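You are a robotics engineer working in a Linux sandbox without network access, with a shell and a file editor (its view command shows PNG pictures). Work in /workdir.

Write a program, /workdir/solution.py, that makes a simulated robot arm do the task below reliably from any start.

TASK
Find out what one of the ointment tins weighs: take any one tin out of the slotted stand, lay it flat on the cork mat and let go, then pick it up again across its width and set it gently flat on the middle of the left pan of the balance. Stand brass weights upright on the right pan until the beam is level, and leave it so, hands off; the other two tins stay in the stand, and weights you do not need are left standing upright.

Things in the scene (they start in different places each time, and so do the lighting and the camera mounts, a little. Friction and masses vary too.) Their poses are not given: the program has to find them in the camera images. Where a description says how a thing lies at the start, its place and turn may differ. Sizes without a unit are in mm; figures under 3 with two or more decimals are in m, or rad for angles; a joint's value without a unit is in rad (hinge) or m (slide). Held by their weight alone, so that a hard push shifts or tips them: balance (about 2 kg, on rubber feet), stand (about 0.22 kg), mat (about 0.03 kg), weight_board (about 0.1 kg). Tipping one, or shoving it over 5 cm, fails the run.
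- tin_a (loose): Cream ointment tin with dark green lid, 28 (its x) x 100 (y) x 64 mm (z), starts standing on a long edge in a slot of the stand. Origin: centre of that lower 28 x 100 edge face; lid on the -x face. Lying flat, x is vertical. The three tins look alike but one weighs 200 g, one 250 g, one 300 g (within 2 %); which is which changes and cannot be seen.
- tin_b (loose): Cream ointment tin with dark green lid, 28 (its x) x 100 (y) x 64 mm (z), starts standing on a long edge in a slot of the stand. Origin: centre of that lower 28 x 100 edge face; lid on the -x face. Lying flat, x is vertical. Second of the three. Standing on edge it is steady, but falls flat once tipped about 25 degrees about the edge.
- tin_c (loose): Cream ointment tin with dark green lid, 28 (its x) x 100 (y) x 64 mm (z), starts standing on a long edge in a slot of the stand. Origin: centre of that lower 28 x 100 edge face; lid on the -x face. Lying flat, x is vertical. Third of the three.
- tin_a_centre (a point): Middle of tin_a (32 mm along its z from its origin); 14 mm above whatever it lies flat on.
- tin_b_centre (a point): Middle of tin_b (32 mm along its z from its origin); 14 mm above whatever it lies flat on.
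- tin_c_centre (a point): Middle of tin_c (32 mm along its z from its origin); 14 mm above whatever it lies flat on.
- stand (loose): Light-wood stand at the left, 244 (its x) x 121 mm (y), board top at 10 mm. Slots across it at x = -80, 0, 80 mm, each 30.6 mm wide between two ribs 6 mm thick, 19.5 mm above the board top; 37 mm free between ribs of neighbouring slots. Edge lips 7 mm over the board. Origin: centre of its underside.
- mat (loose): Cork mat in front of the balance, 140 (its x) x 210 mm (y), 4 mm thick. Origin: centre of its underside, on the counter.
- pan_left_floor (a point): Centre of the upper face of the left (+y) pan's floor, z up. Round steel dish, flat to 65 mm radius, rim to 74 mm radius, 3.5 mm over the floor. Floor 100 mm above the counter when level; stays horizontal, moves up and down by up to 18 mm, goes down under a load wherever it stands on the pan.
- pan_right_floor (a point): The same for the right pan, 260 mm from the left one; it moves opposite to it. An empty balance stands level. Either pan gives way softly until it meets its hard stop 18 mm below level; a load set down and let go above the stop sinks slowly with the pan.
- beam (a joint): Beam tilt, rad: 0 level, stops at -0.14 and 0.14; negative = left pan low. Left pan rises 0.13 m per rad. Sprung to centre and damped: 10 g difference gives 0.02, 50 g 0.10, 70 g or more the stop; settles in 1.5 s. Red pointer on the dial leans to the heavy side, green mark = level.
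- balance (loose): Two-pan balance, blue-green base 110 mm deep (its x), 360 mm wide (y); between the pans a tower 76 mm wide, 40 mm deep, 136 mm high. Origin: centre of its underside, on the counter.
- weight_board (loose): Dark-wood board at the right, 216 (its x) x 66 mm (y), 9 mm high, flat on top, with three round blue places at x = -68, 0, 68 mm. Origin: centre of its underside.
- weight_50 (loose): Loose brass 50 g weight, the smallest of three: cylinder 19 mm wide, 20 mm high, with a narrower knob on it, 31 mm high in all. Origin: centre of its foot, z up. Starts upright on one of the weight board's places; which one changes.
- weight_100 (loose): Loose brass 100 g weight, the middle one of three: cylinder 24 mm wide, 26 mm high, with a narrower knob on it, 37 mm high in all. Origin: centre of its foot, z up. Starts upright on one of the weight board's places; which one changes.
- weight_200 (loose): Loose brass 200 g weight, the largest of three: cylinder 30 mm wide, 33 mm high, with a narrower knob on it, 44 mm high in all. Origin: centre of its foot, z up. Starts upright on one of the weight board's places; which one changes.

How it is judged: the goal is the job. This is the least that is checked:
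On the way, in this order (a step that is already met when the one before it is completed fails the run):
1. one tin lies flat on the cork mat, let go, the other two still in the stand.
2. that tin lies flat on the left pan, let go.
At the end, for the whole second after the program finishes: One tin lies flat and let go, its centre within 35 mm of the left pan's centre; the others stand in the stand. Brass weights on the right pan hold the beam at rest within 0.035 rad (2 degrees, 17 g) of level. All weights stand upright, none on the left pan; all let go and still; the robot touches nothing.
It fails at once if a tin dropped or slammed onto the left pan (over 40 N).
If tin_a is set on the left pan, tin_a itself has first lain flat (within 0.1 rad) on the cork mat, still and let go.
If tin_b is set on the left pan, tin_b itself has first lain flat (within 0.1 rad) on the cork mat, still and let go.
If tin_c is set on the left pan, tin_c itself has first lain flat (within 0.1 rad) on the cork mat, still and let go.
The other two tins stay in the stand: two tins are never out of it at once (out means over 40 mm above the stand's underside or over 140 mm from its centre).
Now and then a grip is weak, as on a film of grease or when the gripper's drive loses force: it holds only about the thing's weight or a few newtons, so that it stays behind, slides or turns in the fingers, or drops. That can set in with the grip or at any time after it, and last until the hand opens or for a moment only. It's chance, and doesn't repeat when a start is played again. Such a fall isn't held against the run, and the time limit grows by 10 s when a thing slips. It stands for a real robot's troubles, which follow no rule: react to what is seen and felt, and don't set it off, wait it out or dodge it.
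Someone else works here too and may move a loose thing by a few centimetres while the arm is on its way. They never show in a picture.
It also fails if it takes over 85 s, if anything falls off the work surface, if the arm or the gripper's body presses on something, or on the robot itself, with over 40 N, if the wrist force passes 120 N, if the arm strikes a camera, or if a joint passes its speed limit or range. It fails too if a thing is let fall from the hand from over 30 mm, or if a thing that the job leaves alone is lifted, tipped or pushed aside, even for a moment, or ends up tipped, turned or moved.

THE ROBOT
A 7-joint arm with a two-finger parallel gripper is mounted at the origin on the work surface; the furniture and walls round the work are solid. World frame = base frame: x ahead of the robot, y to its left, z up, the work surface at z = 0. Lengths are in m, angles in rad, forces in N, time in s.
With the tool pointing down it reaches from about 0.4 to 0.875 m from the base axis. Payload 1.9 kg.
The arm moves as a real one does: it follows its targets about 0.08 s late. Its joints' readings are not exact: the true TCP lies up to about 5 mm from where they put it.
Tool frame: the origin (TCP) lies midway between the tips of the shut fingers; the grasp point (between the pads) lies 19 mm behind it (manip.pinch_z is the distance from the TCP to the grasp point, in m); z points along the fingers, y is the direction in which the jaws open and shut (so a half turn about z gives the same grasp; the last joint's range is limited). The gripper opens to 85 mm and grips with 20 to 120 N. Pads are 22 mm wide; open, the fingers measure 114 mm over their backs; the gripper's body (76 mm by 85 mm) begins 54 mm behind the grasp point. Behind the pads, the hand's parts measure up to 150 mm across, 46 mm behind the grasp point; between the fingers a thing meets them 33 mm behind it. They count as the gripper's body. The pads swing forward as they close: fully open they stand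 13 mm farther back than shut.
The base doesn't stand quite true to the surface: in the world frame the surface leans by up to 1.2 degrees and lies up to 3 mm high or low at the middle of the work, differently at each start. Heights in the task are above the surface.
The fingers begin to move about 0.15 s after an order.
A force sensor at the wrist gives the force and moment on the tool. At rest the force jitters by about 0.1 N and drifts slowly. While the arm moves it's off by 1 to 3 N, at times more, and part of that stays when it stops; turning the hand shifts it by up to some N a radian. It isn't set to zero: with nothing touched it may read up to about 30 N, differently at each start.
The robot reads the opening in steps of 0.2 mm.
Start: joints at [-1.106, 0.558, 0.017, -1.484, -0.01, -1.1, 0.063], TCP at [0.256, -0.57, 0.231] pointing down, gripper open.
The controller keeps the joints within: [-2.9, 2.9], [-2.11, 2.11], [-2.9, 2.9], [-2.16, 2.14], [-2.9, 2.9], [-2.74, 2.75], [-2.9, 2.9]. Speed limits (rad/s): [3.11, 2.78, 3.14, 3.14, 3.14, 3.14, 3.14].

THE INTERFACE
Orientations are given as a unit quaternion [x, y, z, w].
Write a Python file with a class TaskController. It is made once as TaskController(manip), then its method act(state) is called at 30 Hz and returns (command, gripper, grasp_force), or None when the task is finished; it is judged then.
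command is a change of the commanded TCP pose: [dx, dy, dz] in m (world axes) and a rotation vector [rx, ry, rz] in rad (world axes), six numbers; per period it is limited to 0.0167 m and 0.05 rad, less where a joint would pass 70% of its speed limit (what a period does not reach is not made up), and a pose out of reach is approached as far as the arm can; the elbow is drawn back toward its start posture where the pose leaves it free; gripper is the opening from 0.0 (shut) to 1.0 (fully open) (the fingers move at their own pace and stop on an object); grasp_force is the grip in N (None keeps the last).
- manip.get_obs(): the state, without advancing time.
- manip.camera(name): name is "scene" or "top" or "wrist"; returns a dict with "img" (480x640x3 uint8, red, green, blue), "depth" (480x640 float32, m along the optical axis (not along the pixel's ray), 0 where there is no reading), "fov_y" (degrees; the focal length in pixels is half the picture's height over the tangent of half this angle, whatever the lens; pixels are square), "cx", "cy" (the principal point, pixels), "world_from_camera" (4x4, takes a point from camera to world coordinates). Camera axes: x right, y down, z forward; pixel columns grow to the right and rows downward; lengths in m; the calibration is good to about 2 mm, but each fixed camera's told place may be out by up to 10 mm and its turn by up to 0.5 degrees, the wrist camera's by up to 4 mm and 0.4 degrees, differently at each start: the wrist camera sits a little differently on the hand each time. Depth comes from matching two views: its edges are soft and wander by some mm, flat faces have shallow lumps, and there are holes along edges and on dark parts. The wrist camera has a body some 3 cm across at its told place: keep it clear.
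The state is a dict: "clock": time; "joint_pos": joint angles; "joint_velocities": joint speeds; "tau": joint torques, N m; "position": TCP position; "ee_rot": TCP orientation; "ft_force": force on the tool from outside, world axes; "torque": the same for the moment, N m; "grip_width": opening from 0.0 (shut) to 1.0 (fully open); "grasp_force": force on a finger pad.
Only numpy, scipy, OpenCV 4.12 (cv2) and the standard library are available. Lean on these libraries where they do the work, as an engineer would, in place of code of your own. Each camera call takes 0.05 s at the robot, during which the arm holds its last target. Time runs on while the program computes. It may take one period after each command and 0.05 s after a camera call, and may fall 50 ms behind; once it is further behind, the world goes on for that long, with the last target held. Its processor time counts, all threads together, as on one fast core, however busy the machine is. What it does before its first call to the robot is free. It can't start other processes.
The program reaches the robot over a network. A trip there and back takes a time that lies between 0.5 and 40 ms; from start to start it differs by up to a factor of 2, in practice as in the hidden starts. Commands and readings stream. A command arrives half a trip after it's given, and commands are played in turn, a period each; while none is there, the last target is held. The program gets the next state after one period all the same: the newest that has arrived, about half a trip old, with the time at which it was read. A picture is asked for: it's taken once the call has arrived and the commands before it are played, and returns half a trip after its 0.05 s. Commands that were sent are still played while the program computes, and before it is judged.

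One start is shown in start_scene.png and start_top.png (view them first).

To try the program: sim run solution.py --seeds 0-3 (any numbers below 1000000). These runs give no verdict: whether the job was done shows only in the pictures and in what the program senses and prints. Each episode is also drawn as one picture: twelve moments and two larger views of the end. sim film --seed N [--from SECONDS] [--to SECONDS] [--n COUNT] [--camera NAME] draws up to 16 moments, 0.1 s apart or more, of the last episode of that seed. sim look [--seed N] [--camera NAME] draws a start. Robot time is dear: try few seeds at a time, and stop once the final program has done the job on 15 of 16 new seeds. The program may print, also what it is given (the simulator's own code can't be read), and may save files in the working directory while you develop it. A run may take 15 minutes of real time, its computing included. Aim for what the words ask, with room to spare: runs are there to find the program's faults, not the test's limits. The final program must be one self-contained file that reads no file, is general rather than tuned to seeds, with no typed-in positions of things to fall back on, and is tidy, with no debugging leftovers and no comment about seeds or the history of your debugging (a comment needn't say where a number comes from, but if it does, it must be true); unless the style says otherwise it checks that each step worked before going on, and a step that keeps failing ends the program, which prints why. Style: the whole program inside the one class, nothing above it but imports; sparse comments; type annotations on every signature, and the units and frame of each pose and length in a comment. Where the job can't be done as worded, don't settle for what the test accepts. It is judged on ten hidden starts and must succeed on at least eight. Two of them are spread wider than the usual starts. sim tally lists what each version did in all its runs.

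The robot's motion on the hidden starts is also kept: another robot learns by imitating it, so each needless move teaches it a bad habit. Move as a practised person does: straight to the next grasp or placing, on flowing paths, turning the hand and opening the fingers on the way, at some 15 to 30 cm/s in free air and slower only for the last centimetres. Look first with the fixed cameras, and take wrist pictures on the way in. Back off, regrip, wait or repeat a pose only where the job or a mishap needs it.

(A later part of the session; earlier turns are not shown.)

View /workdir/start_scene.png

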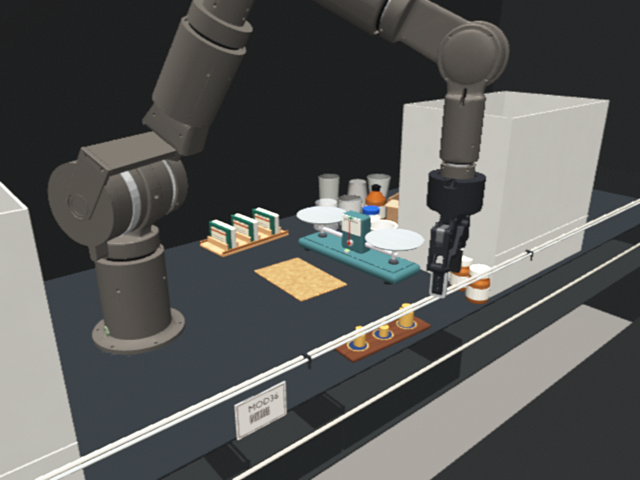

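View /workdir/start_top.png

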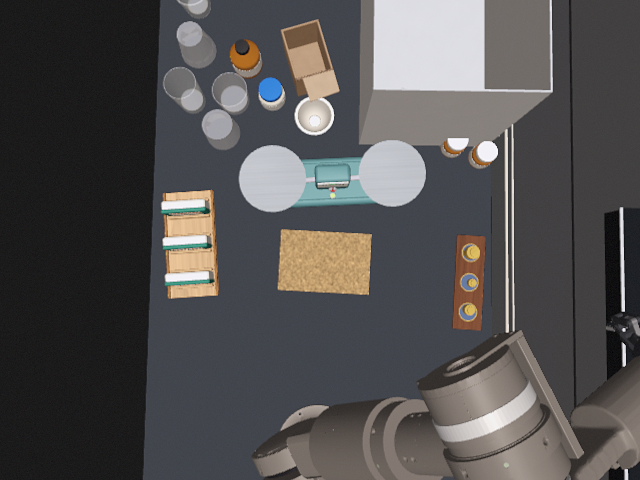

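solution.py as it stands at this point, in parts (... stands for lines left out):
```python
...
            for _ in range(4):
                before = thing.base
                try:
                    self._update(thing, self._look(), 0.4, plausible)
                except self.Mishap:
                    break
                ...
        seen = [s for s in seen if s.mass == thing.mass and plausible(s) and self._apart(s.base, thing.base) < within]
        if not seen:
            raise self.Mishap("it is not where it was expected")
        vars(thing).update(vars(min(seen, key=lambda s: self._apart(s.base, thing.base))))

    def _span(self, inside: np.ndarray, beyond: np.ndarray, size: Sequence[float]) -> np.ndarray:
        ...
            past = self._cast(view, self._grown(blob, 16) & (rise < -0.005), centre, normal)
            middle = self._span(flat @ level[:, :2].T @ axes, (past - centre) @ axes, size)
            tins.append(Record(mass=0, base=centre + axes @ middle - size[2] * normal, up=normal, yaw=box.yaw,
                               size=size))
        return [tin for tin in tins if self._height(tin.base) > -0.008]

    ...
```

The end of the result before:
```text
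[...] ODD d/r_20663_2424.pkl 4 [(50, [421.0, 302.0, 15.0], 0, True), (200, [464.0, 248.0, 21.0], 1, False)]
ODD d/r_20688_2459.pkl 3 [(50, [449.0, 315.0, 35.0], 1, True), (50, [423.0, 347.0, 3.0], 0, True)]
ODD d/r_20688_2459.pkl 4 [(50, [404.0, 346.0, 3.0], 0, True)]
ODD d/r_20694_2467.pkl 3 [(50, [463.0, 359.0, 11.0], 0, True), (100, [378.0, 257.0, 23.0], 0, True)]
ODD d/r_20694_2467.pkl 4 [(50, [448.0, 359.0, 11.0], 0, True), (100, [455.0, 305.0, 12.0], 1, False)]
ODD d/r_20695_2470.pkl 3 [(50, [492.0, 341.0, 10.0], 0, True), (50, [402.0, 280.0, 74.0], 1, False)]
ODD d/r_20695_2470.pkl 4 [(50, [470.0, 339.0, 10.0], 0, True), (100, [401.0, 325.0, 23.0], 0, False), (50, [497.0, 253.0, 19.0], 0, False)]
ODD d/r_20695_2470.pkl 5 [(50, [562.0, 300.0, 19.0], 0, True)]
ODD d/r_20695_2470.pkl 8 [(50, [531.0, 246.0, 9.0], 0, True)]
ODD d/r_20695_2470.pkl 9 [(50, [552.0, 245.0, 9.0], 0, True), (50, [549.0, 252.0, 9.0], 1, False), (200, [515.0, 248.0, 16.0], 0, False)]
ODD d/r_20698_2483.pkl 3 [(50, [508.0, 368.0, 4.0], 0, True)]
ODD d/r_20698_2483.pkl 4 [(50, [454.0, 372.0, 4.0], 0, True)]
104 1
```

```bash
cd /workdir; python3 - <<'E'
exec(open('ed.py').read())
rep("min(seen, key=lambda s: self._apart(s.base, thing.base))","min(seen, key=lambda s: (not s.clearly, self._apart(s.base, thing.base)))")
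rep('''                               size=size))''','''                               size=size, clearly=True))''')
rep("self._look(), 0.4, plausible","self._look(), 0.33, plausible")
save()
E
cat solution.py | head -560
```

```bash
cd /workdir; tail -n +561 solution.py; awk 'length>120{print FILENAME":"NR": "length}' solution.py
```

```text
from collections import deque
from itertools import product
from types import SimpleNamespace as Record
from typing import Any, Callable, Generator, Optional, Sequence

import cv2
import numpy as np
from scipy.optimize import least_squares
from scipy.spatial import ConvexHull
from scipy.spatial.distance import cdist
from scipy.spatial.transform import Rotation


class TaskController:
    """Weighs one ointment tin on the two-pan balance.

    Lengths are in m, angles in rad, forces in N, masses in g. Points and directions are in the
    world frame unless a comment says otherwise; a height is measured from the counter.
    A pose is the TCP's [x, y, z, tilt about x, tilt about y, yaw]; tilt 0 points the tool down.
    A thing has `base` (centre of its underside as it would stand), `up` (unit vector from there),
    `yaw` (of its long side), `size` (long, across, tall) and `mass` (0 for the tin).
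    """

    class Mishap(Exception):
        """A step went wrong and may be tried again."""

    class GiveUp(Exception):
        """The job cannot be finished."""

    PERIOD = 1 / 30  # s
    FAST, APPROACH, SLOW, GENTLE = 0.28, 0.18, 0.08, 0.04  # m/s
    STRIDE = 0.015  # m, the most asked of one period
    TURN_RATE = 1.15  # rad/s
    JAW_RATE = 0.06  # m/s, of an opening that is part of a path
    STROKE = 0.085  # m
    GRIP = 25.0  # N; moderate, as the pads swing forward and press a thing down when they close
    TRIES = 6

    TIN = (0.100, 0.064, 0.028)  # m: length, width, thickness
    MAT = (0.140, 0.210, 0.004)  # m
    BOARD = (0.216, 0.066, 0.009)  # m
    WEIGHTS = {50: (0.019, 0.031), 100: (0.024, 0.037), 200: (0.030, 0.044)}  # g: diameter, height (m)
    PAN_RADIUS, PAN_LEVEL, PAN_TRAVEL = 0.074, 0.100, 0.0182  # m
    PAN_RISE = 0.00026  # m per g of imbalance
    LEAN = 0.66  # rad, well past the angle at which a tin on edge goes over

    def __init__(self, manip: Any) -> None:
        cv2.setNumThreads(1)
        self.manip = manip
        self.script = self._job()
        self.state: dict = {}
        self.plane = np.zeros(3)  # counter: z = plane . (x, y, 1), m
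        self.eye_shift = np.zeros(3)  # true minus told place of the wrist camera, tool frame, m
        self.mount = np.eye(4)  # told pose of the tool in the wrist camera's frame, m
        self.rays: dict = {}
        self.held: Optional[Record] = None
        self.ref = np.r_[np.zeros(6), self.STROKE]  # pose and jaw opening (m) being asked for
        self.window: deque = deque(maxlen=9)  # latest references
        self.trail: deque = deque(maxlen=8)  # latest targets sent
        self.forces: deque = deque(maxlen=8)  # N

    def act(self, state: dict) -> Optional[tuple]:
        self.state = state
        try:
            return next(self.script, None)
        except (self.GiveUp, self.Mishap) as why:
            print(f"Stopped: {why}.")
            return None

    # ------------------------------------------------------------------ the job

    def _job(self) -> Generator:
        self._halt(self._measured())
        self.trail.extend(self.window)
        self.force_zero, self.pressing = np.array(self.state["ft_force"]), False
        self._calibrate_wrist()
        tin = self._survey()
        yield from self._load_tin(tin)
        yield from self._counterweigh()

    def _load_tin(self, tin: Record) -> Generator:
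        """Stand -> flat on the mat -> left pan; each pass acts on how the tin is seen to lie."""
        slot, rested = tin.base, False
        for _ in range(self.TRIES + 2):
            try:
                yield from self._reach(tin)
                if self._in_stand(tin):
                    self.stand, slot = self.stand + tin.base - slot, tin.base
                flat = tin.size == self.TIN
                rested = rested or (flat and self._on_mat(tin))
                yield from self._grasp(tin)
                if not flat:
                    yield from self._lay_down(tin)
                elif not rested:
                    yield from self._place(tin, self._see_mat, [np.zeros(3)], 0.001)
                else:
                    yield from self._place(tin, lambda view: self._see_pan(view, 0), [np.zeros(3)], 0.010)
                    self._update(tin, self._look())
            except self.Mishap as why:
                print(f"Tin: {why}.")
                yield from self._recover(tin, lambda t: not self._in_stand(t) or self._apart(t.base, slot) < 0.04)
            if tin.size == self.TIN and tin.up[2] > 0.995 and self._on_pan(tin, 0, 0.018):
                self._set_tilt(self.PAN_TRAVEL)
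                return
        raise self.GiveUp("the tin could not be brought onto the left pan")

    def _counterweigh(self) -> Generator:
        """Tries 200 g first; the beam's tilt then tells what is missing."""
        loads = {200: (200,), 250: (200, 50), 300: (200, 100)}
        guess = 200
        for _ in range(self.TRIES):
            for weight in sorted(self.weights.values(), key=lambda w: (w.mass in loads[guess], -w.mass)):
                yield from self._move_weight(weight, weight.mass in loads[guess])
            rise = yield from self._read_beam()
            if not all(self._in_place(w, w.mass in loads[guess]) for w in self.weights.values()):
                continue
            if abs(rise) < 0.0035:
                print(f"The beam is level: the tin weighs {guess} g.")
                return
            excess = 100 * np.sign(rise) if abs(rise) > self.PAN_TRAVEL - 0.0022 else rise / self.PAN_RISE
            guess = min(loads, key=lambda total: abs(total - guess - excess))
        raise self.GiveUp("no set of weights levels the beam")

    def _move_weight(self, weight: Record, to_pan: bool) -> Generator:
        """Sees to it that a weight stands on the right pan, or else stands off it."""
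        for _ in range(self.TRIES):
            if self._in_place(weight, to_pan):
                return
            try:
                yield from self._reach(weight)
                yield from self._grasp(weight)
                if abs(self.held.pitch) > 1.0:
                    yield from self._turn_on_mat(weight)
                    continue
                if to_pan:
                    outward = self._unit((self.pans[1] - self.pans[0]) * (1, 1, 0))
                    front = np.cross(outward, (0, 0, 1))
                    sides = (-0.024, 0.026) if weight.mass == 200 else (0.026, -0.024)
                    spots = [0.020 * front + side * outward for side in sides]
                    yield from self._place(weight, lambda view: self._see_pan(view, 1), spots, 0.005)
                else:
                    yield from self._place(weight, lambda view: weight.home, [np.zeros(3)], 0.001)
                view = self._look()
                self._update(weight, view)
                if to_pan:
                    self._see_pan(view, 1)
            except self.Mishap as why:
                print(f"{weight.mass} g weight: {why}.")
                yield from self._recover(weight, lambda _: True)
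        if not self._in_place(weight, to_pan):
            raise self.GiveUp(f"the {weight.mass} g weight could not be stood in its place")

    def _read_beam(self) -> Generator:
        """Returns how far the right pan rests above level (m)."""
        for _ in range(12):
            before = self._height(self.pans[1])
            yield from self._wait(0.3)
            height = self._height(self._see_pan(self._look(), 1))
            if abs(height - before) < 0.0007:
                return height - self.PAN_LEVEL
        raise self.GiveUp("the beam does not come to rest")

    # ------------------------------------------------------------------ handling

    def _reach(self, thing: Record) -> Generator:
        """Brings the open fingers in line with a thing and just over it, following it in wrist pictures."""
        self._open_for(thing)
        thing.grasp, planned = self._plan_grasp(thing, None), None
        if self._apart(self.ref, thing.grasp) > 0.06:
            yield from self._travel(self._backed(thing.grasp, 0.13))
        for _ in range(self.TRIES):
            before, view = thing.base, self._look()
            self._update(thing, view)
            self._open_for(thing)
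            if planned is None or self._apart(thing.base, planned.base) > 0.008 \
                    or abs(np.sin(thing.yaw - planned.yaw)) > 0.06:
                thing.grasp, planned = self._plan_grasp(thing, view), Record(base=thing.base, yaw=thing.yaw)
            else:
                thing.grasp = thing.grasp + np.r_[thing.base - before, 0, 0, 0]
            standoff = self._standoff(thing)
            back = (thing.grasp[:3] - self.ref[:3]) @ self._matrix(thing.grasp)[:, 2]
            astray = (self._backed(thing.grasp, back) - self.ref[:6]) * (1, 1, 1, 0.05, 0.05, 0.05)
            if back < standoff + 0.02 and np.linalg.norm(astray) < 0.006:
                return
            path = [self._backed(self.ref[:6], standoff - back)] if back < standoff - 0.003 else []
            path += [self._backed(thing.grasp, distance) for distance in (max(back - 0.03, standoff), standoff)]
            yield from self._follow(path, self.APPROACH)
        raise self.Mishap("it does not stay put")

    def _grasp(self, thing: Record) -> Generator:
        """Closes on a thing and lifts it clear, checking that it comes along."""
        grasp, jaws = thing.grasp, self.ref[6]
        back = min(np.linalg.norm(grasp[:3] - self.ref[:3]), self._standoff(thing) - 0.012)
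        if (yield from self._lower([self._backed(grasp, back), grasp], self.SLOW, 10.0)):
            raise self.Mishap("the fingers met something on the way down")
        for _ in range(30):
            if np.linalg.norm(self.state["position"] - grasp[:3]) < 0.004:
                break
            yield from self._step()
        else:
            raise self.Mishap("the arm does not get to the grasp")
        self._set_jaws(0.0)
        widths: deque = deque(maxlen=3)
        for tick in range(40):
            yield from self._step(free=False)
            widths.append(self._width())
            if tick > 6 and np.ptp(widths) < 0.0005 and widths[-1] < jaws - 0.004:
                break
        if abs(self._width() - thing.size[1]) > 0.004:
            raise self.Mishap(f"the fingers closed to {1000 * self._width():.0f} mm")
        tool = self._matrix(grasp)
        up = tool.T @ thing.up
        # base: tool frame, m; pitch: of the hand about the jaw axis with the thing upright, rad;
        # back_below: TCP z (m) under which a failing grip is answered by setting the thing back.
        self.held = Record(thing=thing, base=tool.T @ (thing.base - self.state["position"]) * (1, 0, 1),
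                           pitch=np.arctan2(up[0], -up[2]), width=self._width(), weak=0,
                           back_below=grasp[2] + (0.007 if self._in_stand(thing) else 0.08))
        yield from self._follow([self._backed(grasp, 0.014)], 0.06)
        yield from self._follow([self._backed(grasp, 0.055)], 0.14)
        if self._see_held(self._look()) > 0.008:
            self._halt(self.trail[-1])
            raise self.Mishap("it slides in the fingers")

    def _lay_down(self, tin: Record) -> Generator:
        """Sets the tin's edge on the mat, leaning, and lets it down on the lower finger."""
        tall, jaws = tin.size[2], self.STROKE - 0.005

        def path(yaw: float, shift: np.ndarray) -> list:
            """Poses at touchdown, with the tin down `shift` from the mat's middle, and with the finger clear."""
            up = self._up()
            fall = self._attitude(up, yaw, 0.0)[:, 1]
            leaning = np.cos(self.LEAN) * up + np.sin(self.LEAN) * fall
            tool = self._attitude(leaning, yaw, self.held.pitch)
            pivot = self.mat + shift - fall * tall / 2 - 0.002 * up
            start = pivot - tool[:, 1] * self.TIN[2] / 2 - tool @ self.held.base
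            tip = pivot + tool[:, 0] * ((start - pivot) @ tool[:, 0]) + fall * tall + 0.010 * up
            down = tip - tool[:, 1] * jaws / 2 + tool[:, 2] * self._retraction(jaws)
            return [self._pose(p, tool) for p in (start, down, down + 0.010 * fall + 0.002 * up)]

        def choose() -> tuple:
            lengthwise = self._attitude(self._up(), self.mat_yaw, 0.0)[:, 1]
            handy = np.arctan2(self.mat[1], self.mat[0]) + 0.17
            options = list(product(handy + 0.17 * np.arange(-3, 4), np.outer((0, 0.03, -0.03), lengthwise)))
            liking = [0.5 * abs(yaw - handy) + 3 * np.linalg.norm(shift) for yaw, shift in options]
            obstacles = self._obstacles(tin, True)
            # Only the top camera has placed the weights so far, so allow for their being nearer.
            obstacles = np.vstack([obstacles, obstacles + (0, 0.02, 0)])
            return options[self._best([path(*option)[2] for option in options], liking, jaws, obstacles)]

        expected, (yaw, shift) = self.mat, choose()
        yield from self._travel(path(yaw, shift)[0] + (0, 0, 0.045, 0, 0, 0))
        view = self._look()
        self._see_held(view)
        if self._apart(self._see_mat(view), expected) > 0.022:
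            yaw, shift = choose()
        start, down, clear = path(yaw, shift)
        yield from self._touch_down(start)
        self.held = None
        self._set_jaws(self.TIN[2] - 0.002)
        yield from self._follow([np.r_[down, jaws], np.r_[clear, self.STROKE]], self.GENTLE)
        tin.base, tin.up, tin.size = self.mat + shift, self._up(), self.TIN
        tin.yaw = yaw + (tall == self.TIN[0]) * np.pi / 2
        tin.grasp = self._plan_grasp(tin, None)
        yield from self._follow([self._backed(tin.grasp, self._standoff(tin) + 0.008)], self.APPROACH)
        yield from self._wait(0.25)

    def _turn_on_mat(self, weight: Record) -> Generator:
        """Lays a toppled weight on the mat with its knob to the side from which it can be stood up."""
        heading = np.arctan2(self.mat[1], self.mat[0]) - 1.35
        tool = self._attitude(self._up(), heading + np.pi * (self.held.pitch < 0), 0.0)
        weight.base = self.mat + 0.04 * self._unit(self.mat * (1, 1, 0)) + (0, 0, weight.size[1] / 2 - 0.001)
        weight.up, weight.yaw = np.array([np.cos(heading), np.sin(heading), 0.0]), heading
        goal = self._pose(weight.base - tool @ self.held.base, tool)
        yield from self._travel(goal + (0, 0, 0.03, 0, 0, 0))
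        yield from self._touch_down(goal)
        yield from self._release(weight.size[1] + 0.018)
        yield from self._follow([self._backed(goal, 0.07)], self.APPROACH)

    def _place(self, thing: Record, locate: Callable, spots: Sequence[np.ndarray], sink: float) -> Generator:
        """Stands the held thing on one of `spots` (offsets from the located site, m), `sink` m deep."""
        def pose(point: np.ndarray, yaw: float) -> np.ndarray:
            tool = self._attitude(self._up(), yaw, self.held.pitch)
            return self._pose(point - (0, 0, sink) - tool @ self.held.base, tool)
< truncated lines 284-311 >
...= max(self.ref[2] - 0.012, goal[2] + slow)
        yield from self._follow([over, goal + (0, 0, slow, 0, 0, 0)], self.SLOW * 1.3)
        yield from self._lower([goal], self.GENTLE, 7.0)

    def _release(self, jaws: float) -> Generator:
        self.held = None
        self._set_jaws(jaws)
        free = min(self._width() + 0.006, jaws - 0.002)
        for _ in range(30):
            if self._width() > free:
                return
            yield from self._step(free=False)
        raise self.GiveUp("the fingers do not open")

    def _recover(self, thing: Record, plausible: Callable) -> Generator:
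        """Sets back what is still held, lets go, and finds the thing again."""
        if self.held:
            try:
                yield from self._set_back(thing)
            except self.Mishap as why:
                print(f"While setting it back: {why}.")
        yield from self._release(min(thing.size[1] + 0.023, self.STROKE))
        yield from self._search(thing, plausible)

    def _set_back(self, thing: Record) -> Generator:
        """If the fingers still have the thing, lowers it onto the place it came from."""
        held, self.held = self.held, None
        for tick in range(20):
            yield from self._step(free=False)
            if self._width() < 0.007 or (tick > 2 and self.state["grasp_force"] > 1):
                break
        held.width, held.back_below, self.held = self._width(), -np.inf, held
        if held.width < (0.007 if thing.mass else thing.size[1] - 0.004) or np.isinf(self._see_held(self._look())):
            if self._apart(self.ref, thing.base) > 0.05:
                thing.base = self._at_height(self.ref, 0.0)
            return
        goal = np.r_[thing.base - self._matrix(thing.grasp) @ held.base, thing.grasp[3:]]
        gap = self.ref[2] - goal[2]
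        if self._in_stand(thing) and gap > 0.016:
            # Clear of the ribs, the tin is safer on the mat than aimed at its narrow slot.
            yield from self._follow([self._backed(self.ref[:6], max(0.05 - gap, 0))], self.APPROACH)
            yield from self._lay_down(thing)
        elif gap > 0.003:
            if self._apart(self.ref, goal) > 0.03:
                yield from self._travel(self._backed(goal, 0.055))
            yield from self._touch_down(goal)

    def _search(self, thing: Record, plausible: Callable) -> Generator:
        """Looks for a thing until it lies still: from where the hand is, then from higher up round about."""
        for rise, shift in ((None, 0.0), (0.20, 0.0), (0.27, 0.0), (0.27, 0.2), (0.27, -0.2)):
            if rise:
                spot = thing.base[:2] + (0, shift)
                spot *= np.clip(np.linalg.norm(spot) - 0.04, 0.44, 0.55) / np.linalg.norm(spot)
                if self._height(self.ref) < 0.1:
                    yield from self._follow([self._backed(self.ref[:6], 0.06)], self.APPROACH)
                yaw = self.ref[5] if rise < 0.25 else np.arctan2(spot[1], spot[0]) - 0.5
                yield from self._travel(np.r_[spot, self._ground(spot) + rise, 0, 0, yaw])
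                yield from self._wait(0.4)
            for _ in range(4):
                before = thing.base
                try:
                    self._update(thing, self._look(), 0.33, plausible)
                except self.Mishap:
                    break
                if self._apart(thing.base, before) < 0.005:
                    return
                yield from self._wait(0.15)
        raise self.GiveUp(f"the {f'{thing.mass} g weight' if thing.mass else 'tin'} is nowhere to be seen")

    # ------------------------------------------------------------------ planning

    def _plan_grasp(self, thing: Record, view: Optional[Record]) -> np.ndarray:
        """The grasp pose with the most room round the hand for the least turning."""
        up, lying = thing.up, thing.up[2] < 0.5
        prefer = self.ref[5]
        if lying:
            # Slanted halfway between the weight's axis and the vertical, so that it can be stood up;
            # failing that, straight down, to turn it first.
            up, tip = self._up(), thing.base + 0.012 * thing.up + (0, 0, 0.002)
            options = [(thing.yaw, -np.pi / 4), (thing.yaw + np.pi, np.pi / 4), (thing.yaw, 0), (thing.yaw + np.pi, 0)]
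        elif thing.mass:
            tip = thing.base + 0.006 * up
            prefer = np.arctan2(*(self.pans[1] - self.pans[0])[1::-1])
            options = list(product(prefer + np.radians(np.arange(-90, 91, 18)), (0, -0.2, 0.2, -0.4, 0.4)))
        else:
            on_edge = thing.size[2] > self.TIN[2]
            tip = thing.base + (thing.size[2] - 0.030 if on_edge else 0.007) * up
            if on_edge:
                prefer = thing.lid_up_yaw
            options = list(product((thing.yaw, thing.yaw + np.pi), (0, -0.1, 0.1, -0.2, 0.2, -0.35, 0.35, -0.55, 0.55)))
        poses, liking = [], []
        for yaw, pitch in options:
            tool = self._attitude(up, yaw, pitch)
            corner = (-0.006 * (pitch == 0) if lying else 0.006 * abs(pitch)) * up
            poses.append(self._pose(tip + corner + tool[:, 2] * self._retraction(thing.size[1]), tool))
            liking.append(0.4 * abs(self._wrap(yaw - prefer)) + (3.0 * (pitch == 0) if lying else 2.0 * abs(pitch))
                          + (0.6 * abs(poses[-1][5] - self.ref[5]) if view else 0))
        obstacles = self._obstacles(thing, True)
        if view:
            seen = view.points[::3, ::3][~view.hand[::3, ::3] & (view.height[::3, ::3] > 0.015)]
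            obstacles = np.vstack([obstacles, seen])
        local = (obstacles - thing.base) @ self._attitude(thing.up, thing.yaw, 0.0)
        own = (np.abs(local + (0, 0, thing.size[2] / 2)) < np.array(thing.size) / 2 + 0.009).all(axis=1)
        obstacles = obstacles[~own & (obstacles[:, 2] > thing.base[2] + 0.012)]
        return poses[self._best(poses, liking, self.ref[6], obstacles)]

    def _best(self, poses: list, liking: Sequence[float], jaws: float, obstacles: np.ndarray) -> int:
        """Index of the pose that best trades its given cost against clearance and the arm's range."""
        tip = -self._retraction(jaws)
        # Hand parts, each running back along the tool: centre x, half x, half y, front z, room wanted (tool frame, m).
        parts = [(0, 0.011, jaws / 2 + 0.008, tip, 0.010),
                 (0, 0.014, jaws / 2 + 0.015, tip - 0.012, 0.010),
                 (0, 0.020, jaws / 2 + 0.022, tip - 0.035, 0.010),
                 (0, 0.020, max(jaws / 2 + 0.033, 0.068), tip - 0.044, 0.012),
                 (0, 0.039, 0.043, -0.073, 0.018),
                 (0, 0.050, 0.050, -0.140, 0.020),
                 (0, 0.065, 0.065, -0.260, 0.020),
                 (0.075, 0.022, 0.040, -0.120, 0.025)]
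        poses = np.array(poses)
        near = obstacles[cdist(obstacles[:, :2], poses[:1, :2])[:, 0] < 0.12 + 0.5 * obstacles[:, 2]]
        cells = np.floor(near / 0.007).astype(np.int64) @ (1, 1000, 1000000)
        near = np.vstack([near[np.unique(cells, return_index=True)[1]], (0, 0, -1)]).astype(np.float32)
        tools = np.array([self._matrix(p) for p in poses], np.float32)
        x, y, z = np.transpose((near - poses[:, None, :3].astype(np.float32)) @ tools, (2, 0, 1))
        cost = np.array(liking, float)
        for centre, half_x, half_y, front, room in parts:
            gap = np.maximum(np.maximum(np.abs(x - centre) - half_x, np.abs(y) - half_y), z - front).min(axis=1)
            cost += (np.maximum(room - gap, 0) / 0.008) ** 2
        wrists = poses[:, :2] - 0.32 * tools[:, :2, 2]
        cost += 80 * np.maximum(0.452 - np.linalg.norm(wrists, axis=1), 0)
        cost += 20 * np.maximum(np.abs(poses[:, 5] - np.arctan2(poses[:, 1], poses[:, 0])) - 2.3, 0)
        return int(np.argmin(cost))

    def _obstacles(self, handled: Optional[Record], walls: bool) -> np.ndarray:
        """Points on the tops of the balance, the other tins and weights, and optionally the walls."""
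        turn = np.linspace(0, 2 * np.pi, 36, endpoint=False)
        ring = np.c_[np.cos(turn), np.sin(turn), 0 * turn]
        points = [pan + radius * ring + (0, 0, 0.004) for pan in self.pans for radius in (0.035, self.PAN_RADIUS)]
        along = self._unit((self.pans[1] - self.pans[0]) * (1, 1, 0))
        tower = self._at_height(self.pans.mean(axis=0), 0.136)
        points += [[tower + a * along + b * np.cross(along, (0, 0, 1))]
                   for a, b in product(np.linspace(-0.038, 0.038, 5), (-0.025, 0.025))]
        points += [w.base + w.size[2] * w.up + w.size[1] / 2 * ring[::3]
                   for w in self.weights.values() if w is not handled]
        points.append(self.stand)
        return np.vstack(points + [self.walls] * walls)

    def _travel(self, goal: np.ndarray) -> Generator:
        """Moves to `goal` (pose), or as near above it as is clear, round walls and over the rest."""
        line = np.linspace(self.ref[:6], goal, 25)
        gaps = cdist(line[:, :2], self.walls[:, :2])
        k, wall = np.unravel_index(gaps.argmin(), gaps.shape)
        room = min(0.14, gaps[0].min(), gaps[-1].min())
        if gaps[k, wall] < room - 0.005:
            away = (line[k, :2] - self.walls[wall, :2]) * (room / max(gaps[k, wall], 0.01) - 1)
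            line[:, :2] += np.interp(np.arange(25), (0, k, 24), (0, 1, 0))[:, None] * away
        radii = np.linalg.norm(line[:, :2], axis=1, keepdims=True)
        line[:, :2] *= np.maximum(min(0.40, radii[0, 0], radii[-1, 0]) / radii, 1)
        load = self.held.thing if self.held else None
        reach = 0.046 + load.size[1] / 2 if load and not load.mass else 0.05
        hang = max(self.held.base[2], 0) + 0.01 * (not load.mass) if load else 0.0
        tops, tools = self._obstacles(load, False), np.array([self._matrix(p) for p in line])
        floor = line[:, 2]
        # Load, gripper and camera: centre (tool frame), radius kept clear, depth under the centre (m).
        for centre, radius, depth in (((0, 0, 0), reach, hang), ((0, 0, -0.1), 0.09, 0.06),
                                      ((0.075, -0.017, -0.143), 0.045, 0.02)):
            offsets = tools @ centre
            under = np.where(cdist(line[:, :2] + offsets[:, :2], tops[:, :2]) < radius, tops[:, 2], -1).max(axis=1)
            floor = np.maximum(floor, under + 0.02 + depth - offsets[:, 2])
        profile = np.c_[np.arange(25), floor]
        crest = np.sort(ConvexHull(np.vstack([profile, (0, -1), (24, -1)])).vertices)[:-2]
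        line[:, 2] = np.interp(profile[:, 0], *profile[crest].T)
        yield from self._follow(line, self.FAST)

    def _standoff(self, thing: Record) -> float:
        """Distance back from the grasp at which the fingertips are still over the thing (m)."""
        top = thing.size[2] if thing.up[2] > 0.5 else thing.size[1] / 2
        return thing.base[2] + top + 0.018 - thing.grasp[2]

    # ------------------------------------------------------------------ motion

    def _step(self, free: bool = True) -> Generator:
        """One period: sends the moving average of the reference, which rounds corners and stops."""
        self.window.append(self.ref.copy())
        target, last = np.mean(self.window, axis=0), self.trail[-1]
        target[:6] = last[:6] + (target - last)[:6] * self.STRIDE / max(np.linalg.norm((target - last)[:3]), self.STRIDE)
        turn = Rotation.from_matrix(self._matrix(target) @ self._matrix(last).T).as_rotvec()
        command = np.r_[target[:3] - last[:3], turn] + self._drift() * free
        self.trail.append(target)
        yield command, target[6] / self.STROKE, self.GRIP
        self.forces.append(self.state["ft_force"])
        load = self.forces[-1] - self.force_zero
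        was_pressing, self.pressing = self.pressing, np.linalg.norm(load) > 35
        self.force_zero = self.force_zero + 0.02 * np.clip(load, -3, 3)
        if self.pressing and not was_pressing and free:
            self._halt(self.trail[0])
            if self.held:
                raise self.GiveUp("the hand ran into something with its load")
            raise self.Mishap("the hand ran into something")
        if self.held:
            self._mind_grip()

    def _mind_grip(self) -> None:
        held, tcp = self.held, self.state["position"]
        if self._width() < held.width - 0.003:
            # The fingers are shutting over the thing, so the hand must not go on down.
            self._halt(np.r_[self.trail[-1][:2], max(self.trail[-1][2], tcp[2] + 0.004), self.trail[-1][3:6]])
            raise self.Mishap("it slips out of the fingers")
        held.weak = held.weak + 1 if self.state["grasp_force"] < 0.6 * self.GRIP else 0
        if held.weak >= 2 and tcp[2] < held.back_below and self._apart(tcp, held.thing.grasp) < 0.015:
            self._halt(self._measured())
            raise self.Mishap("the grip has gone weak")

    def _drift(self) -> np.ndarray:
        """Correction (m, rad) for the part of past commands that the arm did not carry out."""
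        trail = np.array(self.trail)
        errors = trail[:-2, :6] - self._measured()
        errors[:, 5] = self._wrap(errors[:, 5])
        scale = np.array([1, 1, 1, 0.2, 0.2, 0.2])
        sizes = np.linalg.norm(errors * scale, axis=1)
        slack = 0.002 + 0.2 * np.linalg.norm((trail[-1, :6] - trail[0, :6]) * scale)
        return 0.06 * errors[sizes.argmin()] * max(1 - slack / max(sizes.min(), 1e-9), 0)

    def _ticks(self, path: Sequence[np.ndarray], speed: float) -> np.ndarray:
        """Per-period references along poses (each optionally with a jaw opening, m) at `speed` m/s."""
        points = np.array([self.ref] + [np.r_[p, self.ref[6]][:7] for p in path])
        moves = np.diff(points, axis=0)
        spans = np.max([np.linalg.norm(moves[:, :3], axis=1) / speed, np.abs(moves[:, 6]) / self.JAW_RATE,
                        np.linalg.norm(moves[:, 3:6], axis=1) / self.TURN_RATE], axis=0)
        times = np.r_[0, np.cumsum(spans + 1e-6)]
        clock = np.linspace(0, times[-1], int(np.ceil(times[-1] / self.PERIOD)) + 1)[1:]
        return np.transpose([np.interp(clock, times, column) for column in points.T])

    def _follow(self, path: Sequence[np.ndarray], speed: float) -> Generator:
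        for self.ref in self._ticks(path, speed):
            yield from self._step()

    def _lower(self, path: Sequence[np.ndarray], speed: float, limit: float) -> Generator:
        """Follows a path down to rest; stops short, and returns True, if it meets `limit` N."""
        free = np.median(self.forces, axis=0)[2]
        ticks = self._ticks(path, speed)
        for self.ref in np.vstack([ticks] + [ticks[-1:]] * (self.window.maxlen + 1)):
            yield from self._step()
            if min(self.forces[-1][2], self.forces[-2][2]) - free > limit:
                self._halt(self._measured())
                return self.ref[2] > ticks[-1, 2] + 0.004
        return False

    def _wait(self, seconds: float) -> Generator:
        for _ in range(round(seconds / self.PERIOD)):
```

```text
            yield from self._step()

    def _halt(self, pose: np.ndarray) -> None:
        """Drops the rest of the move and stays at `pose`."""
        self.ref = np.r_[pose[:6], self.ref[6]]
        self.window.extend([self.ref] * self.window.maxlen)

    def _measured(self) -> np.ndarray:
        return self._pose(self.state["position"], Rotation.from_quat(self.state["ee_rot"]).as_matrix())

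    def _set_jaws(self, opening: float) -> None:
        self.ref = np.r_[self.ref[:6], opening]
        self.window = deque((np.r_[p[:6], opening] for p in self.window), maxlen=self.window.maxlen)

    def _open_for(self, thing: Record) -> None:
        self._set_jaws(min(thing.size[1] + 0.023, self.STROKE))

    def _width(self) -> float:
        return self.state["grip_width"] * self.STROKE

    # ------------------------------------------------------------------ geometry

    @staticmethod
    def _unit(vector: np.ndarray) -> np.ndarray:
        return vector / np.linalg.norm(vector)

    @staticmethod
    def _wrap(angle: Any) -> Any:
        return (angle + np.pi) % (2 * np.pi) - np.pi

    @staticmethod
    def _apart(a: np.ndarray, b: np.ndarray) -> float:
        """Horizontal distance between two points or poses (m)."""
        return float(np.hypot(a[0] - b[0], a[1] - b[1]))

    @staticmethod
    def _tilt(up: np.ndarray) -> np.ndarray:
        """Rotation vector of the shortest turn from the z axis to `up`."""
        return np.array([-up[1], up[0], 0.0]) * np.arccos(np.clip(up[2], -1, 1)) / max(np.hypot(*up[:2]), 1e-9)

    @staticmethod
    def _matrix(pose: np.ndarray) -> np.ndarray:
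        """The tool's axes at a pose, as columns."""
        c, s = np.cos(pose[5]), np.sin(pose[5])
        return cv2.Rodrigues(np.array([pose[3], pose[4], 0.0]))[0] @ [[c, s, 0], [s, -c, 0], [0, 0, -1]]

    def _attitude(self, up: np.ndarray, yaw: float, pitch: float) -> np.ndarray:
        """The tool's axes when it points against `up` and is then pitched about the jaw axis."""
        return self._matrix(np.r_[0, 0, 0, self._tilt(up)[:2], yaw]) @ cv2.Rodrigues(np.array([0.0, pitch, 0.0]))[0]

    def _pose(self, point: np.ndarray, tool: np.ndarray) -> np.ndarray:
        """Its yaw lies within a half turn of the point's bearing, as the last joint requires."""
        tilt = self._tilt(-tool[:, 2])
        x = cv2.Rodrigues(-tilt)[0] @ tool[:, 0]
        bearing = np.arctan2(point[1], point[0])
        return np.r_[point, tilt[:2], bearing + self._wrap(np.arctan2(x[1], x[0]) - bearing)]

    def _backed(self, pose: np.ndarray, distance: float) -> np.ndarray:
        return pose - np.r_[distance * self._matrix(pose)[:, 2], 0, 0, 0]

    def _retraction(self, opening: float) -> float:
        """How far the fingertips stand behind the TCP at an opening (m)."""
        return 0.013 * (opening / self.STROKE) ** 2.4

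    def _ground(self, point: np.ndarray) -> float:
        return float(self.plane @ (point[0], point[1], 1))

    def _height(self, point: np.ndarray) -> float:
        return point[2] - self._ground(point)

    def _at_height(self, point: np.ndarray, height: float) -> np.ndarray:
        return np.array([point[0], point[1], self._ground(point) + height])

    def _up(self) -> np.ndarray:
        return self._unit(np.r_[-self.plane[:2], 1])

    def _set_tilt(self, rise: float) -> None:
        """Notes that the right pan stands `rise` m above level, and the left as far below."""
        self.pans = np.array([self._at_height(pan, self.PAN_LEVEL + sign * rise)
                              for pan, sign in zip(self.pans, (-1, 1))])

    def _in_stand(self, tin: Record) -> bool:
        return tin.size[2] == self.TIN[1] and tin.up[2] > 0.99 and 0.006 < self._height(tin.base) < 0.015 \
            and cdist([tin.base[:2]], self.stand[:, :2]).min() < 0.12

    def _on_pan(self, thing: Record, side: int, within: float) -> bool:
        return self._apart(thing.base, self.pans[side]) < within and self._height(thing.base) > 0.07

    def _in_place(self, weight: Record, on_pan: bool) -> bool:
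        if on_pan:
            return weight.up[2] > 0.99 and self._on_pan(weight, 1, 0.054)
        return weight.up[2] > 0.99 and self._height(weight.base) < 0.07

    def _on_mat(self, tin: Record) -> bool:
        offset = (tin.base - self.mat) @ self._attitude(self._up(), self.mat_yaw, 0.0)
        return tin.up @ self._up() > 0.998 and bool((np.abs(offset[:2]) < np.array(self.MAT[:2]) / 2 - 0.04).all())

    # ------------------------------------------------------------------ perception

    def _calibrate_wrist(self) -> None:
        """Finds the wrist camera's true place on the hand from the outlines of the open pads."""
        shot = self.manip.camera("wrist")
        tool = np.eye(4)
        tool[:3, :3], tool[:3, 3] = self._matrix(self.ref), self.ref[:3]
        self.mount = np.linalg.inv(shot["world_from_camera"]) @ tool
        light = np.log(cv2.GaussianBlur(cv2.cvtColor(shot["img"], cv2.COLOR_RGB2GRAY), (0, 0), 1) + np.float32(10))
        focal = 240 / np.tan(np.radians(shot["fov_y"]) / 2)
        edges, outward = [], []  # tool frame, m
        for side in (-1, 1):
            face, rim = side * 0.0426, side * 0.0441
            for start, end, normal in (((-0.007, face, -0.013), (0.007, face, -0.013), (0, 0, 1)),
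                                       ((0.011, rim, -0.017), (0.011, rim, -0.045), (0, side, 0)),
                                       ((-0.011, face, -0.017), (-0.011, face, -0.030), (-1, 0, 0))):
                edges.append(np.linspace(start, end, 8))
                outward.append(np.tile(normal, (8, 1)) * 0.0012)
        edges, outward = np.vstack(edges), np.vstack(outward)

        def brightness(points: np.ndarray) -> np.ndarray:
            x, y, z = cv2.split(cv2.transform(points.astype(np.float32), self.mount[:3]))
            return cv2.remap(light, x / z * float(focal) + float(shot["cx"]), y / z * float(focal) + float(shot["cy"]),
                             cv2.INTER_LINEAR, borderMode=cv2.BORDER_REPLICATE)

        for step, count in ((0.001, 6), (0.00025, 4)):
            shifts = self.eye_shift + step * np.array(list(product(range(-count, count + 1), repeat=3)))
            points = edges - shifts[:, None]
            contrast = brightness(points + outward) - brightness(points - outward)
            self.eye_shift = shifts[np.sqrt(np.maximum(contrast, 0)).sum(axis=1).argmax()]

    def _look(self, camera: str = "wrist") -> Record:
        """Takes a picture as per-pixel points, heights and colours, and refits the counter to it."""
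        shot = self.manip.camera(camera)
        stride = 2 if camera == "wrist" else 1
        if camera not in self.rays:
            focal = 240 / np.tan(np.radians(shot["fov_y"]) / 2)
            v, u = np.mgrid[:480:stride, :640:stride]
            self.rays[camera] = np.dstack([(u - shot["cx"]) / focal, (v - shot["cy"]) / focal,
                                           np.ones(u.shape)]).astype(np.float32)
        frame = np.array(shot["world_from_camera"], float)
        view = Record(tool=frame @ self.mount)
        if camera == "wrist":
            frame[:3, 3] += view.tool[:3, :3] @ self.eye_shift
        depth = cv2.medianBlur(np.ascontiguousarray(shot["depth"][::stride, ::stride]), 3)
        depth[depth == 0] = np.nan
        view.eye, view.rays = frame[:3, 3], cv2.transform(self.rays[camera], frame[:3, :3])
        view.points = cv2.transform(self.rays[camera] * depth[..., None], frame[:3])
        view.hue, view.sat, view.val = cv2.split(
            cv2.cvtColor(np.ascontiguousarray(shot["img"][::stride, ::stride]), cv2.COLOR_RGB2HSV))
        view.warm = (view.hue < 38) & (view.sat > 50)
        view.brass = (view.hue > 12) & (view.hue < 38) & (view.sat > 45)
        view.green = (view.hue > 65) & (view.hue < 100) & (view.sat > 65)
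        self._fit_counter(view.points[::4, ::4][view.sat[::4, ::4] < 70], 0.003 if camera == "wrist" else 0.01)
        view.height = cv2.transform(view.points, np.array([[*-self.plane[:2], 1, -self.plane[2]]]))
        if camera == "wrist":
            view.local = cv2.transform(view.points, np.linalg.inv(view.tool)[:3])  # tool frame
            x, y, z = cv2.split(np.abs(view.local[..., :2])) + (view.local[..., 2],)
            half = self._width() / 2
            between = (x < 0.024) & (y < half + 0.04) & (z < 0.003)
            view.fingers = (between & (y > half + 0.001)) | ((x < 0.045) & (y < 0.085) & (z < -0.048))
            view.hand = self._grown(view.fingers | (between & (y > half - 0.005)), 5)
        return view

    def _fit_counter(self, points: np.ndarray, band: float) -> None:
        points = points[np.isfinite(points[:, 2])].astype(float)
        design, plane = np.c_[points[:, :2], np.ones(len(points))], self.plane.copy()
        for limit in (0.03, 2 * band, band):
            error = points[:, 2] - design @ plane
            keep = np.abs(error) < limit
            if keep.sum() < 150:
                return
            if limit == 0.03:
                plane[2] += np.median(error[keep])
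                continue
            rows = design[keep]
            plane += np.linalg.solve(rows.T @ rows + np.diag([0.3, 0.3, 0]), rows.T @ error[keep])
        self.plane = plane

    @staticmethod
    def _grown(mask: np.ndarray, pixels: int) -> np.ndarray:
        return cv2.dilate(mask.astype(np.uint8), np.ones((2 * pixels + 1,) * 2, np.uint8)) > 0

    @staticmethod
    def _blobs(mask: np.ndarray, least: int) -> list:
        """Masks of the connected regions with at least `least` pixels, largest first."""
        _, labels, stats, _ = cv2.connectedComponentsWithStats(mask.astype(np.uint8), connectivity=4)
        areas = stats[:, cv2.CC_STAT_AREA]
        return [labels == k for k in np.argsort(-areas) if k and areas[k] >= least]

    @staticmethod
    def _cast(view: Record, mask: np.ndarray, point: np.ndarray, normal: np.ndarray) -> np.ndarray:
        """Where the rays of the masked pixels meet a plane."""
        rays = view.rays[mask]
        return view.eye + rays * ((point - view.eye) @ normal / (rays @ normal))[:, None]

    @staticmethod
    def _spread(view: Record, point: np.ndarray) -> np.ndarray:
        """Each pixel's horizontal distance from a point (m)."""
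        return np.hypot(view.points[..., 0] - float(point[0]), view.points[..., 1] - float(point[1]))

    @staticmethod
    def _rectangle(points: np.ndarray) -> Record:
        """Smallest rectangle round the points' x and y: centre, sides (m), yaw of the long side."""
        centre, sides, angle = cv2.minAreaRect(points[:, :2].astype(np.float32))
        return Record(centre=np.array(centre), long=max(sides), short=min(sides),
                      yaw=np.radians(angle + 90 * (sides[0] < sides[1])))

    def _survey(self) -> Record:
        """Locates everything roughly in the top picture and returns the tin to take."""
        view = self._look("top")
        up = self._up()

        def outline(mask: np.ndarray, height: float) -> Record:
            box = self._rectangle(self._cast(view, mask, self._at_height(np.zeros(2), height), up))
            box.centre = self._at_height(box.centre, height)
            return box

        def core(mask: np.ndarray, radius: float, height: float) -> list:
            pixel = np.linalg.norm(view.rays[0, 1] - view.rays[0, 0]) * (self._height(view.eye) - height)
            solid = cv2.morphologyEx(mask.astype(np.uint8), cv2.MORPH_CLOSE, np.ones((3, 3), np.uint8))
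            return self._blobs(cv2.distanceTransform(solid, cv2.DIST_L2, 5) * pixel > radius, 10)

        height = view.height
        mats = core(view.warm & ~(height > 0.03), 0.048, 0.0)
        pans = core((view.sat < 60) & ~(np.abs(height - self.PAN_LEVEL) > 0.025) & (view.val > 110), 0.048, 0.1)
        pans = [b for b in pans if np.isfinite(height[b]).mean() > 0.9]
        if not mats or len(pans) < 2:
            raise self.GiveUp("the mat or the balance is not in the top picture")
        mat = outline(mats[0], self.MAT[2])
        self.mat, self.mat_yaw = mat.centre, mat.yaw + np.pi / 2
        self.pans = np.array(sorted((outline(b, self.PAN_LEVEL).centre for b in pans[:2]), key=lambda p: -p[1]))

        pale = (view.sat < 50) & (view.val > 0.85 * np.median(view.val[pans[0]]))
        tins = [outline(b, 0.074) for b in self._blobs(pale & ~(np.abs(height - 0.06) > 0.04), 150)
                if (self._grown(b, 3) & view.green).sum() > 20]
        tins = [t for t in tins if abs(t.long - self.TIN[0]) < 0.015 and t.short < 0.04]
        wood = view.warm & (view.val < 0.8 * np.median(view.val[mats[0]])) & ~(height > 0.04)
        boards = [outline(b, self.BOARD[2]) for b in self._blobs(wood, 600)]
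        boards = [b for b in boards if abs(b.long - self.BOARD[0]) < 0.04 and abs(b.short - self.BOARD[1]) < 0.02]
        if len(tins) < 2 or not boards:
            raise self.GiveUp("the tins or the weights are not in the top picture")

        board = boards[0]
        brass = self._cast(view, view.warm & ~wood & (view.hue > 17), self._at_height(board.centre, 0.025), up)
        along = np.array([np.cos(board.yaw), np.sin(board.yaw), 0])
        places = sorted((board.centre + x * along for x in (-0.068, 0, 0.068)),
                        key=lambda p: (cdist([p[:2]], brass[:, :2]) < 0.03).sum())
        self.weights = {mass: Record(mass=mass, base=place, up=up, yaw=0.0, size=(wide, wide, tall), home=place)
                        for place, (mass, (wide, tall)) in zip(places, self.WEIGHTS.items())}

        tins.sort(key=lambda t: t.centre[0])
        behind = tins[-1].centre - tins[0].centre
        first = min(tins, key=lambda t: t.centre[0] + 10 * max(0.44 - np.linalg.norm(t.centre[:2]), 0))
        self.stand = np.vstack([t.centre + np.linspace(-0.05, 0.05, 6)[:, None] * (np.cos(t.yaw), np.sin(t.yaw), 0)
                                for t in tins if t is not first])
        tall = view.points[::3, ::3][(height[::3, ::3] > 0.2) & (height[::3, ::3] < 0.5)]
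        self.walls = np.vstack([tall[tall[:, 0] > self.mat[0]], (0, 0, 0.3)])
        return Record(mass=0, base=first.centre - self.TIN[1] * up, up=up, yaw=first.yaw,
                      size=(self.TIN[0], self.TIN[2], self.TIN[1]), lid_up_yaw=np.arctan2(behind[0], -behind[1]))

    def _update(self, thing: Record, view: Record, within: float = 0.09,
                plausible: Callable = lambda _: True) -> None:
        """Replaces what is known of a thing with the nearest sighting of it, at most `within` m off."""
        seen = self._see_weights(view) if thing.mass else self._see_tins(view, self._up())
        for sighting in seen if thing.mass else []:
            known = self.weights[sighting.mass]
            if sighting.clearly and self._apart(sighting.base, known.base) < max(within, 0.09):
                if sighting.up[2] > 0.99 and abs(self._height(sighting.base) - self.BOARD[2]) < 0.003 \
                        and self._apart(sighting.base, known.home) < 0.06:
                    known.home = sighting.base
                if known is not thing:
                    vars(known).update(vars(sighting))
        seen = [s for s in seen if s.mass == thing.mass and plausible(s) and self._apart(s.base, thing.base) < within]
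        if not seen:
            raise self.Mishap("it is not where it was expected")
        vars(thing).update(vars(min(seen, key=lambda s: (not s.clearly, self._apart(s.base, thing.base)))))

    def _span(self, inside: np.ndarray, beyond: np.ndarray, size: Sequence[float]) -> np.ndarray:
        """Centre of a partly hidden rectangle from points on it and points seen past it (own axes, m)."""
        low, high = np.percentile(inside, (0.3, 99.7), axis=0)
        centre = (low + high) / 2
        for axis, other in ((0, 1), (1, 0)):
            if high[axis] - low[axis] < size[axis] - 0.005:
                line = beyond[(beyond[:, other] > low[other]) & (beyond[:, other] < high[other]), axis]
                below, above = ((np.abs(line - end) < 0.005).sum() for end in (low[axis] - 0.005, high[axis] + 0.005))
                lowest, highest = high[axis] - size[axis] / 2, low[axis] + size[axis] / 2
                centre[axis] = np.clip(0, lowest, highest) if max(below, above) < 10 else \
                    highest if below > above else lowest
        return centre

    def _see_tins(self, view: Record, up: np.ndarray) -> list:
        """Tins found by the faces they turn roughly toward `up`."""
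        smooth = cv2.blur(np.nan_to_num(view.points), (3, 3))
        normals = np.cross(cv2.Sobel(smooth, -1, 0, 1), cv2.Sobel(smooth, -1, 1, 0))
        facing = (normals @ up.astype(np.float32)) ** 2 > 0.6 * np.einsum("ijk,ijk->ij", normals, normals)
        wooden = view.warm & (view.hue > 9) & (view.sat > 75)
        usable = (view.height > 0.018) & ~view.fingers & ~wooden
        tins = []
        for blob in self._blobs(facing & usable, 300)[:6]:
            points = view.points[blob][::5].astype(float)
            for limit in (0.003, 0.0015, 0.001, 0.001):
                centre = points.mean(axis=0)
                normal = np.linalg.eigh(np.cov(points.T))[1][:, 0]
                off = np.abs((points - centre) @ normal)
                points = points[off < max(limit, np.median(off))]
            normal *= np.sign(normal @ up)
            if normal @ up > 0.997:
                normal = up
            rise = cv2.transform(view.points, np.r_[normal, -centre @ normal][None])
            around = self._grown(blob, 4)
            face = self._blobs(around & usable & (np.abs(rise) < 0.0035), 250)
            if not face:
                continue
            level = cv2.Rodrigues(self._tilt(normal))[0]
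            flat = ((self._cast(view, face[0], centre, normal) - centre) @ level)[:, :2]
            hull = cv2.convexHull(flat.astype(np.float32))
            box = self._rectangle(hull[:, 0])
            length, width, thickness = self.TIN
            if box.short > 0.045:
                size = self.TIN
            else:
                on_end = box.long < 0.072 and self._height(centre) > 0.092
                size = (width, thickness, length) if on_end else (length, thickness, width)
            if self.held:
                size = self.held.thing.size
                box.yaw = np.arctan2(*(view.tool[:3, 0] @ level)[1::-1])
                if abs(np.ptp(flat @ (-np.sin(box.yaw), np.cos(box.yaw))) - size[1]) > 0.010:
                    continue
            elif not (0.6 * size[0] < box.long < size[0] + 0.012 and abs(box.short - size[1]) < 0.009
                      and cv2.contourArea(hull) > 0.83 * box.long * box.short):
                continue
            axes = level @ Rotation.from_euler("z", box.yaw).as_matrix()[:, :2]
            past = self._cast(view, self._grown(blob, 16) & (rise < -0.005), centre, normal)
            middle = self._span(flat @ level[:, :2].T @ axes, (past - centre) @ axes, size)
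            tins.append(Record(mass=0, base=centre + axes @ middle - size[2] * normal, up=normal, yaw=box.yaw,
                               size=size, clearly=True))
        return [tin for tin in tins if self._height(tin.base) > -0.008]

    def _see_weights(self, view: Record) -> list:
        """Brass weights, upright or lying, told apart by their sizes."""
        raised = view.brass & (view.height > 0.014) & ~view.fingers
        blobs, weights = [b & raised for b in self._blobs(raised | (view.brass & np.isnan(view.height)), 40)[:8]], []
        for blob in blobs:
            if blob.sum() < 30:
                continue
            top = np.percentile(view.height[blob], 97)
            centre = view.points[blob & (view.height > top - 0.005)].mean(axis=0).astype(float)
            spread = self._spread(view, centre)
            if (blob & (spread > 0.032)).sum() > 150 and len(blobs) < 10:
                blobs.append(blob & (spread > 0.032))  # two weights overlap in the picture
            weight = self._name_weight(view, blob & (spread < 0.028), centre, spread)
            if weight:
                weights.append(weight)
        return weights

    def _name_weight(self, view: Record, blob: np.ndarray, centre: np.ndarray, spread: np.ndarray) -> Optional[Record]:
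        """The weight, if any, that a patch of brass with its top at `centre` is."""
        if blob.sum() < 30:
            return None
        top, up = np.percentile(view.height[blob], 97), self._up()
        below = (spread > 0.016) & (spread < 0.032) & (view.height < top - 0.012) & ~self._grown(blob, 3) & ~view.fingers
        if below.sum() < 20:
            return None
        support = np.median(view.height[below])
        bulk = view.points[view.brass & self._grown(blob, 8) & (spread < 0.032)
                           & (view.height > 0.45 * top + 0.55 * support)]
        box = self._rectangle(bulk)
        measured = np.array([top - support, box.long, box.short])
        fits = {(mass, upright): np.linalg.norm(np.clip(measured - sizes, -0.015, 0.015) * (1, 0.3, 0.6))
                for mass, (wide, tall) in self.WEIGHTS.items()
                for upright, sizes in ((True, (tall, wide, wide)), (False, (wide, tall, wide)))}
        mass, upright = min(fits, key=fits.get)
        if fits[mass, upright] > 0.007:
            return None
        wide, tall = self.WEIGHTS[mass]
        fringe = self._grown(blob, 4)
        cut = (fringe & view.fingers).any() or fringe[[0, -1]].any() or fringe[:, [0, -1]].any()
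        weight = Record(mass=mass, base=self._at_height(centre, support), up=up, yaw=0.0, size=(wide, wide, tall),
                        clearly=view.eye[2] > centre[2] + 0.14 and not cut)
        if not upright:
            # The knob is what sticks out beyond the ridge along the cylinder's top.
            body = view.brass & self._grown(blob, 10) & ~(view.height < support + 0.002)
            outline = self._cast(view, body, self._at_height(centre, support + wide / 2), up)
            heading = self._rectangle(outline).yaw
            axis = np.array([np.cos(heading), np.sin(heading), 0])
            ridge = view.points[blob & (view.height > top - 0.1 * wide)]
            bulk_mid, ridge_mid = (np.percentile(p @ axis, (1, 99)).mean() for p in (bulk, ridge))
            weight.up = axis if bulk_mid > ridge_mid else -axis
            weight.yaw = np.arctan2(weight.up[1], weight.up[0])
            weight.base = outline.mean(axis=0) - 0.45 * tall * weight.up
        return weight

    def _see_held(self, view: Record) -> float:
        """Updates how the held thing sits in the hand and returns how far it has moved there (m)."""
        held, tool, tcp = self.held, view.tool[:3, :3], view.tool[:3, 3]
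        up = np.array([np.sin(held.pitch), 0, -np.cos(held.pitch)])  # tool frame
        if held.thing.mass:
            points = view.local[view.brass] - held.base
            rise = points @ up
            rise = rise[(np.linalg.norm(points - rise[:, None] * up, axis=1) < 0.016)
                        & (np.abs(rise) < held.thing.size[2] + 0.008)]
            if len(rise) < 30:
                return np.inf
            moved = held.thing.size[2] - np.percentile(rise, 97)
            held.base = held.base - moved * up * (moved > 0.003)
            return moved
        tins = [t for t in self._see_tins(view, tool @ up)
                if abs((t.base - tcp) @ tool[:, 1]) < 0.008 and np.linalg.norm(t.base - tcp) < 0.075]
        if not tins:
            return np.inf
        base, up = tool.T @ (tins[0].base - tcp) * (1, 0, 1), tool.T @ tins[0].up
        moved = np.linalg.norm((base - held.base) * (0.5, 0, 1))
        held.base, held.pitch = base, np.arctan2(up[0], -up[2])
        return moved

    def _see_mat(self, view: Optional[Record]) -> np.ndarray:
        """Centre of the mat's upper face, updated from the picture if there is one."""
        cork = self._blobs(view.warm & (np.abs(view.height - self.MAT[2]) < 0.003), 1500) if view else []
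        if cork:
            up = self._up()
            axes = self._attitude(up, self.mat_yaw, 0.0)[:, :2]
            centre = self._at_height(self.mat, self.MAT[2])
            inside = np.vstack([self._cast(view, part, centre, up)[::3] for part in cork])
            inside = inside[cdist(inside[:, :2], [centre[:2]])[:, 0] < 0.17]
            if len(inside) > 500:
                past = self._cast(view, ~view.warm & (view.height < 0.005), centre, up)[::3]
                self.mat = centre + axes @ self._span((inside - centre) @ axes, (past - centre) @ axes, self.MAT)
        return self.mat

    def _see_pan(self, view: Optional[Record], side: int) -> np.ndarray:
        """Centre of a pan's floor (0 left, 1 right), updated from the picture if there is one."""
        if view is None:
            return self.pans[side]
        guess = self.pans[side]
        spread = self._spread(view, guess)
        steel = (view.sat < 45) & (np.abs(view.height - self.PAN_LEVEL) < 0.027) & ~view.hand
        if (steel & (spread < 0.06)).sum() < 300:
            raise self.GiveUp("a pan of the balance is not where it was seen before")
        floor = np.median(view.height[steel & (spread < 0.06)])
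        dish = steel & (np.abs(view.height - floor) < 0.007) & (spread < 0.13)
        bright = (view.sat < 45) & (view.val > 0.75 * np.median(view.val[dish])) & self._grown(dish, 3)
        edge = bright & self._grown(~bright, 1) & self._grown(view.height < floor - 0.03, 3) & ~view.hand
        rim = self._cast(view, edge, self._at_height(guess, floor + 0.0035), self._up())[:, :2]
        centre = guess[:2]
        if len(rim) > 40:
            for scale in (0.01, 0.001):
                centre = least_squares(lambda c: np.linalg.norm(rim - c, axis=1) - self.PAN_RADIUS, centre,
                                       loss="cauchy", f_scale=scale, xtol=1e-4).x
        flat = dish & (self._spread(view, centre) < 0.06)
        if flat.sum() > 200:
            floor = np.median(view.height[flat])
        self.pans[:, :2] += centre - guess[:2]
        self._set_tilt((floor - self.PAN_LEVEL) * (2 * side - 1))
        return self.pans[side]
solution.py:496: 121
solution.py:919: 121
```

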